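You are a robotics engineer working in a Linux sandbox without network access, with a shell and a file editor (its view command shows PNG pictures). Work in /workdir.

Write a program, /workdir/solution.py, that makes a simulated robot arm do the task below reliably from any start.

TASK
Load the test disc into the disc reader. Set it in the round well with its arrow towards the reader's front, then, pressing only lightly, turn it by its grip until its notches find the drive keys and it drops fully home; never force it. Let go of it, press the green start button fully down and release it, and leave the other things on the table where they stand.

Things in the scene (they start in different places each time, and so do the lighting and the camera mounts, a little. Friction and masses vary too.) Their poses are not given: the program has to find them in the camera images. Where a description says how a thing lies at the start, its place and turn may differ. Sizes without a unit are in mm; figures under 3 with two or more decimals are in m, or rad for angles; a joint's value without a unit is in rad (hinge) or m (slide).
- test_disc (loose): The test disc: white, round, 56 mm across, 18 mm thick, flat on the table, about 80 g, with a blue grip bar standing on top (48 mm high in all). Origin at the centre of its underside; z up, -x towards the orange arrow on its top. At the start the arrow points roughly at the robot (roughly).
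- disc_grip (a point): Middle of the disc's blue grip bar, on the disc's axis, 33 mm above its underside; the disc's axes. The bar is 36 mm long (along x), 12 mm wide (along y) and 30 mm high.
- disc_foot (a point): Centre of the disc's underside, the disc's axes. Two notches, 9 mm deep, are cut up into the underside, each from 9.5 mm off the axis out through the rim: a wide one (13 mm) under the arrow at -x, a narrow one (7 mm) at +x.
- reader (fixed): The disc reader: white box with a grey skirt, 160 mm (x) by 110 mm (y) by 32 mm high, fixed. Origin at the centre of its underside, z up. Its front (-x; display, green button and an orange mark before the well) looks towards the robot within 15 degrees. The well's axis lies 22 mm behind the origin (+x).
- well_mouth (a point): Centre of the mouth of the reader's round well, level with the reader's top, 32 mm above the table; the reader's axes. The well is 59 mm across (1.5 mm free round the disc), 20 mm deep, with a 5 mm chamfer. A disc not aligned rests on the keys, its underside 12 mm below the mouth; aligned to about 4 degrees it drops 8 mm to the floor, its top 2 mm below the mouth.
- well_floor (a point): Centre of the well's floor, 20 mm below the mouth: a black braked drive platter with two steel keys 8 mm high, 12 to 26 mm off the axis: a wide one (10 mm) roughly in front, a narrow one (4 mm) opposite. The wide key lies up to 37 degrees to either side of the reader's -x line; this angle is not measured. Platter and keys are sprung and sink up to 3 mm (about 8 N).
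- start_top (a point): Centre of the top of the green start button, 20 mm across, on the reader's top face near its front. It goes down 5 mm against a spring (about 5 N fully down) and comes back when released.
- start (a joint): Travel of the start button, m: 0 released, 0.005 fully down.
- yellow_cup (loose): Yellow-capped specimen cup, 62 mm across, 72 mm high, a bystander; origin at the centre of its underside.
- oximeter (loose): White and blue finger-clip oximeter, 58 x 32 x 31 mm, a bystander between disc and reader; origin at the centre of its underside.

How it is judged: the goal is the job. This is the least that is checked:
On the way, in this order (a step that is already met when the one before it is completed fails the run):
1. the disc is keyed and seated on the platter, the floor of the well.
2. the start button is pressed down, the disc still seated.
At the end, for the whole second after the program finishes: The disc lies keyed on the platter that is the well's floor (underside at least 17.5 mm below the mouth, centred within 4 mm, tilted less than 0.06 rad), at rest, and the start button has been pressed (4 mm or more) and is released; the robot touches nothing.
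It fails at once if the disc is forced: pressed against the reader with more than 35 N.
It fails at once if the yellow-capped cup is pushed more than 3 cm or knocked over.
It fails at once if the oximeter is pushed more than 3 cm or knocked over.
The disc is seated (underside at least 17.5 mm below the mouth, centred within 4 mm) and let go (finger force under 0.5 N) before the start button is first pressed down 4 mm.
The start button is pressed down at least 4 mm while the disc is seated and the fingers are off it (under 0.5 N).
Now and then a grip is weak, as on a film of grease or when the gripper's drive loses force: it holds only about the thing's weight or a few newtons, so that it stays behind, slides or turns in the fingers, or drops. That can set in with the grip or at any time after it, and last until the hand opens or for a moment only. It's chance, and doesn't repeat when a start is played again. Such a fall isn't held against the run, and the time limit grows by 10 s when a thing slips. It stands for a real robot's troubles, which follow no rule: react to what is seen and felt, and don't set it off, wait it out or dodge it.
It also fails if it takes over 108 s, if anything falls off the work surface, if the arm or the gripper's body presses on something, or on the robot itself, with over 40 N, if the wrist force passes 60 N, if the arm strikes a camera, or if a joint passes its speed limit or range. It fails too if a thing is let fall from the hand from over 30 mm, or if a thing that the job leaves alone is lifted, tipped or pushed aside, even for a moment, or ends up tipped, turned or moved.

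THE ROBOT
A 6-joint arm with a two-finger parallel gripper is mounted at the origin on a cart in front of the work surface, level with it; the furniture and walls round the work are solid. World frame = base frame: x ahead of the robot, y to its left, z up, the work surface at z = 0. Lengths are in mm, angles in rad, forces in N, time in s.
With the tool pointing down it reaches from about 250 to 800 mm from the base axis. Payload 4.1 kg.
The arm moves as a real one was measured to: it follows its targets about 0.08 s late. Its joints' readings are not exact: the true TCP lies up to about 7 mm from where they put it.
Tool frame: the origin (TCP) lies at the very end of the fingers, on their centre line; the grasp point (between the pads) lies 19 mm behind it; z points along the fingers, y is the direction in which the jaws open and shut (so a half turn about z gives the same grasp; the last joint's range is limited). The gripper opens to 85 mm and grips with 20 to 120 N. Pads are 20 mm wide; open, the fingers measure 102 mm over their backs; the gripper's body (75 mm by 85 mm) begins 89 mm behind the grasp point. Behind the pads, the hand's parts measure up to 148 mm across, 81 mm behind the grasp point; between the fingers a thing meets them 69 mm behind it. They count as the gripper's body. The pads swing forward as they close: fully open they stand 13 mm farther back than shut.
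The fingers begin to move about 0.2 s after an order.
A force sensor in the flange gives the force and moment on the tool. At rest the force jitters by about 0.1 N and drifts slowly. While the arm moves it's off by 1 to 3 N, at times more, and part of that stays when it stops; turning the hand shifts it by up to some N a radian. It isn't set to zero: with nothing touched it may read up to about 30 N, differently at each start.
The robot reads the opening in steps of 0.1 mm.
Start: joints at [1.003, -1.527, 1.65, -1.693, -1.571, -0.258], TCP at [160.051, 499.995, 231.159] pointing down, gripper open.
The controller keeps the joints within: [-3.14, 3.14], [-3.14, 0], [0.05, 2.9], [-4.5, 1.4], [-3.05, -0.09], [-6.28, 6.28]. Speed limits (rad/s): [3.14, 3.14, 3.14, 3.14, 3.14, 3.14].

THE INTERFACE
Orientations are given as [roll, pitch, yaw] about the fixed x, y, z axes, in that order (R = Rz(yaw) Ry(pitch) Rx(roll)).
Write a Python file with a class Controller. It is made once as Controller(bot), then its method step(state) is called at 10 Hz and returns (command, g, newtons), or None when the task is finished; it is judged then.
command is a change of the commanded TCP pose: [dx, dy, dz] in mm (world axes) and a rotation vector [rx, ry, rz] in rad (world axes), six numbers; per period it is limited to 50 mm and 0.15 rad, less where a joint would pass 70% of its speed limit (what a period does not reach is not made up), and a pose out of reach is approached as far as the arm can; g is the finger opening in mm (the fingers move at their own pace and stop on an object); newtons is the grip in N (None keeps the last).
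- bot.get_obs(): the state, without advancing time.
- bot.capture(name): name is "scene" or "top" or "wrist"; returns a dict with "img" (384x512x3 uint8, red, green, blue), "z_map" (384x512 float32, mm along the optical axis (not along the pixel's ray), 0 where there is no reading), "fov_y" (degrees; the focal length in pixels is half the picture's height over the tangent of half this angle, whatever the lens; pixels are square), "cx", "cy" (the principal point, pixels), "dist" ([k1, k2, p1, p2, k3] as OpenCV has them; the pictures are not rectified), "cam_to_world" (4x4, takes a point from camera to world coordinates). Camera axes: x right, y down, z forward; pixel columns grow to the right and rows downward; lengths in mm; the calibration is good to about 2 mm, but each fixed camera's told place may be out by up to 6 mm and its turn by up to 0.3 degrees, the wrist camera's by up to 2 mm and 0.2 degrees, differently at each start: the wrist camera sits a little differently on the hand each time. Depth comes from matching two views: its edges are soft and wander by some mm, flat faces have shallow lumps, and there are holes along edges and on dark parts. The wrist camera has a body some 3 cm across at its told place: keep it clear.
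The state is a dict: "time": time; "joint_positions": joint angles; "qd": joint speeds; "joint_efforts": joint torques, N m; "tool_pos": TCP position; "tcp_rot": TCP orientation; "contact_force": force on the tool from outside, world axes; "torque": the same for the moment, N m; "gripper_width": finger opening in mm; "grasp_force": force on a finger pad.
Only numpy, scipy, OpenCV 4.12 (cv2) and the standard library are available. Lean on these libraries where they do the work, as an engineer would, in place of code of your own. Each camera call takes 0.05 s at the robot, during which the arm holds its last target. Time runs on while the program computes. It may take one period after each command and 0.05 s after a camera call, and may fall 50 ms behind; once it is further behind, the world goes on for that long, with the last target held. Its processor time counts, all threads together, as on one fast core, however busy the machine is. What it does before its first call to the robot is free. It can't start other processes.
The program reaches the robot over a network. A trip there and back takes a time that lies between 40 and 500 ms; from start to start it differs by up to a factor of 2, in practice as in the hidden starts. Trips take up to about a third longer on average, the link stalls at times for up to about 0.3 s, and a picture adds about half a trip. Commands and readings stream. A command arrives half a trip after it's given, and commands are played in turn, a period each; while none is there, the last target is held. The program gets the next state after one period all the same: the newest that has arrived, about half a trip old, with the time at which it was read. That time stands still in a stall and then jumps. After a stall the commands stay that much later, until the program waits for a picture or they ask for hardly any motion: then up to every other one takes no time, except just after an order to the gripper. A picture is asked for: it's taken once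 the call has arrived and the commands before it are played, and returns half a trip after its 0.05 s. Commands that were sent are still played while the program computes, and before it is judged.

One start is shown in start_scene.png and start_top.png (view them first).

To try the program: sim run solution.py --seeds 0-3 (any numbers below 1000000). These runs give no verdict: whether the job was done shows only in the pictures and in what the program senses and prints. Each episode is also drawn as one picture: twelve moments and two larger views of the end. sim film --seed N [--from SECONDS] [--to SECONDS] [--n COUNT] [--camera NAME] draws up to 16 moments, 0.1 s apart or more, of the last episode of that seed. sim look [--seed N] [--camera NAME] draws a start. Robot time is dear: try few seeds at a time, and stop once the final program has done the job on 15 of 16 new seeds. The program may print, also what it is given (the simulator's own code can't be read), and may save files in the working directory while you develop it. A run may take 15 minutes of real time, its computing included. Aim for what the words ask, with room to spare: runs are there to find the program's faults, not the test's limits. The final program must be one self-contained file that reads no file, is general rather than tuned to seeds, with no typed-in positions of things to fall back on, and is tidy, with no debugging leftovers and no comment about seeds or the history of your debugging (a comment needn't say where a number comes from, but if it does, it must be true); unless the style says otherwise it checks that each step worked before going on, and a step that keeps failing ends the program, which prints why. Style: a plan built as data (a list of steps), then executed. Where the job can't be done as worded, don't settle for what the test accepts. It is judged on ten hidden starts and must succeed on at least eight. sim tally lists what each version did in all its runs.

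View /workdir/start_scene.png

View /workdir/start_top.png

```bash
cd /workdir; ls -la; sim --help; sim run --help; sim look --help; sim film --help; python -V; nproc
```

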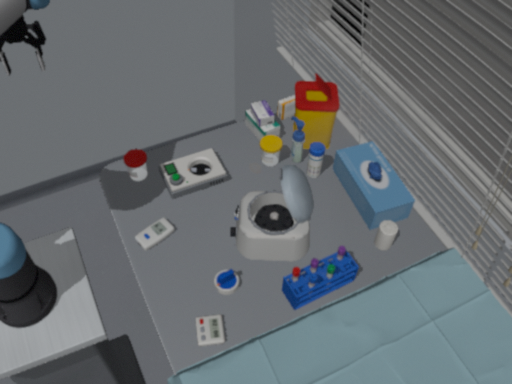

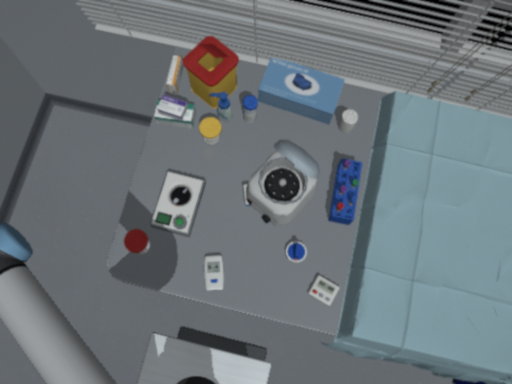

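```text
total 488
drwxr-xr-x  3 agent agent   4096 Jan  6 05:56 .
drwxr-xr-x 23 root  root    4096 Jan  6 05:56 ..
drwxr-xr-x  2 agent agent   4096 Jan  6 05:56 pics
-rw-r--r--  1 agent agent 260816 Jan  1  1970 start_scene.png
-rw-r--r--  1 agent agent 223284 Jan  1  1970 start_top.png
usage: sim [-h] {run,look,film,tally} ...

positional arguments:
  {run,look,film,tally}

options:
  -h, --help            show this help message and exit
usage: sim run [-h] [--seeds SEEDS] [--film] program

positional arguments:
  program

options:
  -h, --help     show this help message and exit
  --seeds SEEDS
  --film
usage: sim look [-h] [--seed SEED] [--camera CAMERA]

options:
  -h, --help       show this help message and exit
  --seed SEED
  --camera CAMERA
usage: sim film [-h] [--seed SEED] [--from START] [--to STOP] [--n N]
                [--camera CAMERA]

options:
  -h, --help       show this help message and exit
  --seed SEED
  --from START
  --to STOP
  --n N
  --camera CAMERA
Python 3.13.15
4
```

```bash
cd /workdir; mkdir -p d; cat > cap.py <<'E'
import pickle, time, numpy as np
class Controller:
    def __init__(s,bot):
        s.bot=bot
    def step(s,st):
        d={n:s.bot.capture(n) for n in ("scene","top","wrist")}
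        d['st']=st
        print(st)
        for n in ("scene","top","wrist"):
            print(n,{k:v for k,v in d[n].items() if k not in('img','z_map')})
        pickle.dump(d,open('d/start_%d.pkl'%int(abs(st['contact_force'][0])*1e5),'wb'))
        return None
E
sim run cap.py --seeds 0-5; ls d pics
```

```text
seed 0: ran (2.43 s)
  peaks (forces smoothed over 0.04 s; joint_speed as a share of its limit): {'wrist_N': 0.02, 'joint_speed': 0.0}
  printed:
    {'time': 0.0, 'joint_positions': array([ 1.0029  , -1.527108,  1.649604, -1.6932  , -1.5708  , -0.258108]), 'qd': array([ 0.00063117, -0.00042875, -0.00160678, -0.00026619, -0.0010073 ,
            0.00026341]), 'joint_efforts': array([ 7.06774778e-03, -2.48960639e+01, -2.29889169e+01, -2.53762655e+00,
            1.52941904e-04,  3.42189177e-03]), 'tool_pos': array([160.04971204, 499.99327202, 231.16080698]), 'tcp_rot': array([-3.14157264e+00,  9.02060288e-05,  1.26100800e+00]), 'contact_force': array([  5.24817292,   9.44179153, -15.77384268]), 'torque': array([ 0.23321838, -0.30480582, -0.10332069]), 'grasp_force': 0.0, 'gripper_width': 85.44500000000001}
    scene {'fov_y': 41.68135367661453, 'cx': 251.64998003807668, 'cy': 188.4090250695597, 'dist': array([-0.15520137,  0.        ,  0.        ,  0.        ,  0.        ]), 'cam_to_world': array([[ 9.01029231e-01, -3.45074347e-01,  2.62811757e-01,
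             2.30095163e+02],
           [-4.33192145e-01, -6.84925057e-01,  5.85851715e-01,
            -7.11429850e+02],
           [-2.21560403e-02, -6.41717509e-01, -7.66620994e-01,
             1.01375286e+03],
           [ 0.00000000e+00,  0.00000000e+00,  0.00000000e+00,
             1.00000000e+00]])}
    top {'fov_y': 42.5810331191428, 'cx': 245.5645352499979, 'cy': 189.92687114391904, 'dist': array([-0.08135084,  0.        ,  0.        ,  0.        ,  0.        ]), 'cam_to_world': array([[ 2.51244501e-01, -9.22819041e-01,  2.92029481e-01,
             2.01066266e+02],
           [-9.67922610e-01, -2.39979542e-01,  7.44018789e-02,
            -5.55095170e+01],
           [ 1.42163046e-03, -3.01355000e-01, -9.53510956e-01,
             1.31639191e+03],
           [ 0.00000000e+00,  0.00000000e+00,  0.00000000e+00,
             1.00000000e+00]])}
    wrist {'fov_y': 61.26781745474299, 'cx': 261.5731093349994, 'cy': 194.7704680277491, 'dist': array([-0.09223457,  0.        ,  0.        ,  0.        ,  0.        ]), 'cam_to_world': array([[ 9.52460005e-01, -2.93497660e-01, -8.17255277e-02,
             1.97195040e+02],
           [-3.04663277e-01, -9.17132421e-01, -2.56998851e-01,
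             5.74220123e+02],
           [ 4.75430324e-04,  2.69679894e-01, -9.62949910e-01,
             4.18565662e+02],
           [ 0.00000000e+00,  0.00000000e+00,  0.00000000e+00,
             1.00000000e+00]])}
seed 1: ran (2.02 s)
  peaks (forces smoothed over 0.04 s; joint_speed as a share of its limit): {'wrist_N': 0.02, 'joint_speed': 0.0}
  printed:
    {'time': 0.0, 'joint_positions': array([ 1.0029  , -1.527096,  1.649604, -1.6932  , -1.5708  , -0.258096]), 'qd': array([-0.00030899,  0.000234  , -0.00140626,  0.00024305,  0.00160886,
            0.00144967]), 'joint_efforts': array([ 8.85826215e-03, -2.49068911e+01, -2.29848303e+01, -2.53640036e+00,
            9.27700463e-03,  7.80816228e-03]), 'tool_pos': array([160.05015195, 499.99396153, 231.15471583]), 'tcp_rot': array([-3.14156958e+00,  1.01808801e-04,  1.26099600e+00]), 'contact_force': array([ 1.22778737, -9.46115189, -4.07991036]), 'torque': array([-0.08890526,  0.04223729, -0.10122178]), 'grasp_force': 0.0, 'gripper_width': 85.44500000000001}
    scene {'fov_y': 41.68135367661453, 'cx': 251.64998003807668, 'cy': 188.4090250695597, 'dist': array([-0.15520137,  0.        ,  0.        ,  0.        ,  0.        ]), 'cam_to_world': array([[ 9.01799022e-01, -3.30695059e-01,  2.78207300e-01,
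             2.46266266e+02],
           [-4.32152488e-01, -6.87600590e-01,  5.83480639e-01,
            -6.93045012e+02],
           [-1.65866076e-03, -6.46410246e-01, -7.62988232e-01,
             1.01642200e+03],
           [ 0.00000000e+00,  0.00000000e+00,  0.00000000e+00,
             1.00000000e+00]])}
    top {'fov_y': 42.5810331191428, 'cx': 245.5645352499979, 'cy': 189.92687114391904, 'dist': array([-0.08135084,  0.        ,  0.        ,  0.        ,  0.        ]), 'cam_to_world': array([[ 2.22395629e-01, -9.37186652e-01,  2.68740328e-01,
             2.00842496e+02],
           [-9.74913819e-01, -2.11191372e-01,  7.02940168e-02,
            -6.62001115e+01],
           [-9.12297565e-03, -2.77631741e-01, -9.60644256e-01,
             1.31190816e+03],
           [ 0.00000000e+00,  0.00000000e+00,  0.00000000e+00,
             1.00000000e+00]])}
    wrist {'fov_y': 61.26781745474299, 'cx': 261.5731093349994, 'cy': 194.7704680277491, 'dist': array([-0.09223457,  0.        ,  0.        ,  0.        ,  0.        ]), 'cam_to_world': array([[ 9.52459971e-01, -2.93497700e-01, -8.17257865e-02,
             1.97193010e+02],
           [-3.04663385e-01, -9.17132400e-01, -2.56998800e-01,
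             5.74220978e+02],
           [ 4.75190130e-04,  2.69679925e-01, -9.62949901e-01,
             4.18564761e+02],
           [ 0.00000000e+00,  0.00000000e+00,  0.00000000e+00,
             1.00000000e+00]])}
seed 2: ran (2.07 s)
  peaks (forces smoothed over 0.04 s; joint_speed as a share of its limit): {'wrist_N': 0.02, 'joint_speed': 0.0}
  printed:
    {'time': 0.0, 'joint_positions': array([ 1.002912, -1.527096,  1.649604, -1.6932  , -1.5708  , -0.258096]), 'qd': array([-0.00047853, -0.00061483,  0.00061925,  0.00079016,  0.0009501 ,
           -0.00073627]), 'joint_efforts': array([ 7.09740952e-03, -2.49141693e+01, -2.29892395e+01, -2.53779116e+00,
            9.02149855e-04, -5.82847377e-03]), 'tool_pos': array([160.04415201, 499.9958821 , 231.15471583]), 'tcp_rot': array([-3.14156958e+00,  1.01808801e-04,  1.26100800e+00]), 'contact_force': array([ -0.39816061,  -3.22707238, -13.65910818]), 'torque': array([ 0.11067387,  0.19015818, -0.04607596]), 'grasp_force': 0.0, 'gripper_width': 85.44500000000001}
    scene {'fov_y': 41.68135367661453, 'cx': 251.64998003807668, 'cy': 188.4090250695597, 'dist': array([-0.15520137,  0.        ,  0.        ,  0.        ,  0.        ]), 'cam_to_world': array([[ 9.07341785e-01, -3.21315689e-01,  2.71085067e-01,
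             2.25430206e+02],
           [-4.20381433e-01, -6.98411384e-01,  5.79224473e-01,
            -7.11729820e+02],
           [ 3.21498604e-03, -6.39513696e-01, -7.68772981e-01,
             1.02234502e+03],
           [ 0.00000000e+00,  0.00000000e+00,  0.00000000e+00,
             1.00000000e+00]])}
    top {'fov_y': 42.5810331191428, 'cx': 245.5645352499979, 'cy': 189.92687114391904, 'dist': array([-0.08135084,  0.        ,  0.        ,  0.        ,  0.        ]), 'cam_to_world': array([[ 2.32119866e-01, -9.29868942e-01,  2.85419198e-01,
             1.87114419e+02],
           [-9.72636059e-01, -2.18881505e-01,  7.79101010e-02,
            -7.37246771e+01],
           [-9.97319956e-03, -2.95693486e-01, -9.55230809e-01,
             1.34077713e+03],
           [ 0.00000000e+00,  0.00000000e+00,  0.00000000e+00,
             1.00000000e+00]])}
    wrist {'fov_y': 61.26781745474299, 'cx': 261.5731093349994, 'cy': 194.7704680277491, 'dist': array([-0.09223457,  0.        ,  0.        ,  0.        ,  0.        ]), 'cam_to_world': array([[ 9.52460011e-01, -2.93497594e-01, -8.17257047e-02,
             1.97188686e+02],
           [-3.04663261e-01, -9.17132423e-01, -2.56998865e-01,
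             5.74222474e+02],
           [ 4.75254960e-04,  2.69679962e-01, -9.62949891e-01,
             4.18562883e+02],
           [ 0.00000000e+00,  0.00000000e+00,  0.00000000e+00,
             1.00000000e+00]])}
seed 3: ran (2.28 s)
  peaks (forces smoothed over 0.04 s; joint_speed as a share of its limit): {'wrist_N': 0.02, 'joint_speed': 0.0}
  printed:
    {'time': 0.0, 'joint_positions': array([ 1.0029  , -1.527096,  1.649604, -1.6932  , -1.570788, -0.258096]), 'qd': array([-7.02425345e-04,  6.73620969e-04, -9.65175833e-05,  1.06079431e-03,
           -1.42266033e-04, -4.16998830e-04]), 'joint_efforts': array([ 1.86752679e-04, -2.49263974e+01, -2.29910997e+01, -2.52852785e+00,
            4.79843968e-03, -1.06490016e-03]), 'tool_pos': array([160.04703077, 499.99595286, 231.15471584]), 'tcp_rot': array([-3.14155797e+00,  9.87459205e-05,  1.26099600e+00]), 'contact_force': array([4.5964365 , 0.29469323, 1.04094937]), 'torque': array([-0.00011598, -0.06102136, -0.02334598]), 'grasp_force': 0.0, 'gripper_width': 85.44500000000001}
    scene {'fov_y': 41.68135367661453, 'cx': 251.64998003807668, 'cy': 188.4090250695597, 'dist': array([-0.15520137,  0.        ,  0.        ,  0.        ,  0.        ]), 'cam_to_world': array([[ 9.20465375e-01, -2.87392422e-01,  2.64856734e-01,
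             2.34983188e+02],
           [-3.90399461e-01, -7.07711768e-01,  5.88839803e-01,
            -7.00053687e+02],
           [ 1.82141305e-02, -6.45406576e-01, -7.63622025e-01,
             1.02660903e+03],
           [ 0.00000000e+00,  0.00000000e+00,  0.00000000e+00,
             1.00000000e+00]])}
    top {'fov_y': 42.5810331191428, 'cx': 245.5645352499979, 'cy': 189.92687114391904, 'dist': array([-0.08135084,  0.        ,  0.        ,  0.        ,  0.        ]), 'cam_to_world': array([[ 2.75302146e-01, -9.21358009e-01,  2.74423300e-01,
             2.02364729e+02],
           [-9.61357387e-01, -2.63598639e-01,  7.94212246e-02,
            -7.41507985e+01],
           [-8.37772898e-04, -2.85683700e-01, -9.58323600e-01,
             1.33569404e+03],
           [ 0.00000000e+00,  0.00000000e+00,  0.00000000e+00,
             1.00000000e+00]])}
    wrist {'fov_y': 61.26781745474299, 'cx': 261.5731093349994, 'cy': 194.7704680277491, 'dist': array([-0.09223457,  0.        ,  0.        ,  0.        ,  0.        ]), 'cam_to_world': array([[ 9.52460031e-01, -2.93497565e-01, -8.17255686e-02,
             1.97193268e+02],
           [-3.04663196e-01, -9.17132463e-01, -2.56998798e-01,
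             5.74221415e+02],
           [ 4.75349160e-04,  2.69679856e-01, -9.62949921e-01,
             4.18565292e+02],
           [ 0.00000000e+00,  0.00000000e+00,  0.00000000e+00,
             1.00000000e+00]])}
seed 4: ran (2.41 s)
  peaks (forces smoothed over 0.04 s; joint_speed as a share of its limit): {'wrist_N': 0.02, 'joint_speed': 0.0}
  printed:
    {'time': 0.0, 'joint_positions': array([ 1.0029  , -1.527096,  1.649604, -1.6932  , -1.5708  , -0.258096]), 'qd': array([-0.00019727,  0.00031628, -0.00063201, -0.00030722, -0.00050118,
            0.00058681]), 'joint_efforts': array([ 5.65745574e-03, -2.49205757e+01, -2.29911367e+01, -2.53451683e+00,
           -6.48199941e-03, -4.39912947e-03]), 'tool_pos': array([160.05015195, 499.99396153, 231.15471583]), 'tcp_rot': array([-3.14156958e+00,  1.01808801e-04,  1.26099600e+00]), 'contact_force': array([-11.79465952,  -1.27137169,  -3.40395053]), 'torque': array([-4.59309335e-05,  3.68213505e-01, -1.14079274e-01]), 'grasp_force': 0.0, 'gripper_width': 85.44500000000001}
    scene {'fov_y': 41.68135367661453, 'cx': 251.64998003807668, 'cy': 188.4090250695597, 'dist': array([-0.15520137,  0.        ,  0.        ,  0.        ,  0.        ]), 'cam_to_world': array([[ 9.05035247e-01, -3.31194139e-01,  2.66873836e-01,
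             2.41471343e+02],
           [-4.25332709e-01, -7.07386771e-01,  5.64531702e-01,
            -6.89244040e+02],
           [ 1.81343061e-03, -6.24431260e-01, -7.81077661e-01,
             1.03807694e+03],
           [ 0.00000000e+00,  0.00000000e+00,  0.00000000e+00,
             1.00000000e+00]])}
    top {'fov_y': 42.5810331191428, 'cx': 245.5645352499979, 'cy': 189.92687114391904, 'dist': array([-0.08135084,  0.        ,  0.        ,  0.        ,  0.        ]), 'cam_to_world': array([[ 1.92568468e-01, -9.36344866e-01,  2.93556940e-01,
             2.03032570e+02],
           [-9.81238688e-01, -1.80881018e-01,  6.67285141e-02,
            -6.79933858e+01],
           [-9.38202336e-03, -3.00899235e-01, -9.53609788e-01,
             1.30850590e+03],
           [ 0.00000000e+00,  0.00000000e+00,  0.00000000e+00,
             1.00000000e+00]])}
    wrist {'fov_y': 61.26781745474299, 'cx': 261.5731093349994, 'cy': 194.7704680277491, 'dist': array([-0.09223457,  0.        ,  0.        ,  0.        ,  0.        ]), 'cam_to_world': array([[ 9.52460065e-01, -2.93497424e-01, -8.17256796e-02,
             1.97193481e+02],
           [-3.04663091e-01, -9.17132503e-01, -2.56998779e-01,
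             5.74220553e+02],
           [ 4.75202716e-04,  2.69679872e-01, -9.62949916e-01,
             4.18564874e+02],
           [ 0.00000000e+00,  0.00000000e+00,  0.00000000e+00,
             1.00000000e+00]])}
seed 5: ran (2.42 s)
  peaks (forces smoothed over 0.04 s; joint_speed as a share of its limit): {'wrist_N': 0.02, 'joint_speed': 0.0}
  printed:
    {'time': 0.0, 'joint_positions': array([ 1.0029  , -1.527108,  1.649604, -1.693212, -1.5708  , -0.258108]), 'qd': array([ 0.00032074,  0.00142917, -0.00090812, -0.0009138 ,  0.00054532,
            0.00024204]), 'joint_efforts': array([ 6.47417107e-03, -2.49357086e+01, -2.29994068e+01, -2.53071120e+00,
           -8.69807898e-03,  3.96322029e-03]), 'tool_pos': array([160.05170342, 499.99639328, 231.16200666]), 'tcp_rot': array([-3.1415757e+00,  7.8603533e-05,  1.2610080e+00]), 'contact_force': array([  1.89219435, -11.00777883,  -2.24940458]), 'torque': array([-0.66946011, -0.20956364,  0.44594228]), 'grasp_force': 0.0, 'gripper_width': 85.44500000000001}
    scene {'fov_y': 41.68135367661453, 'cx': 251.64998003807668, 'cy': 188.4090250695597, 'dist': array([-0.15520137,  0.        ,  0.        ,  0.        ,  0.        ]), 'cam_to_world': array([[ 8.92125418e-01, -3.47838462e-01,  2.88306508e-01,
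             2.36997915e+02],
           [-4.51688592e-01, -6.73336083e-01,  5.85316953e-01,
            -6.83770072e+02],
           [-9.46857384e-03, -6.52400892e-01, -7.57814900e-01,
             1.01501983e+03],
           [ 0.00000000e+00,  0.00000000e+00,  0.00000000e+00,
             1.00000000e+00]])}
    top {'fov_y': 42.5810331191428, 'cx': 245.5645352499979, 'cy': 189.92687114391904, 'dist': array([-0.08135084,  0.        ,  0.        ,  0.        ,  0.        ]), 'cam_to_world': array([[ 2.16370841e-01, -9.29719478e-01,  2.98002268e-01,
             1.77451693e+02],
           [-9.76296335e-01, -2.04354731e-01,  7.13064537e-02,
            -6.78088572e+01],
           [-5.39682551e-03, -3.06367159e-01, -9.51898124e-01,
             1.33851410e+03],
           [ 0.00000000e+00,  0.00000000e+00,  0.00000000e+00,
             1.00000000e+00]])}
    wrist {'fov_y': 61.26781745474299, 'cx': 261.5731093349994, 'cy': 194.7704680277491, 'dist': array([-0.09223457,  0.        ,  0.        ,  0.        ,  0.        ]), 'cam_to_world': array([[ 9.52459953e-01, -2.93497753e-01, -8.17258000e-02,
             1.97189995e+02],
           [-3.04663439e-01, -9.17132321e-01, -2.56999015e-01,
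             5.74222068e+02],
           [ 4.75260710e-04,  2.69680133e-01, -9.62949843e-01,
             4.18563455e+02],
           [ 0.00000000e+00,  0.00000000e+00,  0.00000000e+00,
             1.00000000e+00]])}
6 run
d:
start_1179465.pkl
start_122778.pkl
start_189219.pkl
start_39816.pkl
start_459643.pkl
start_524817.pkl

pics:
```

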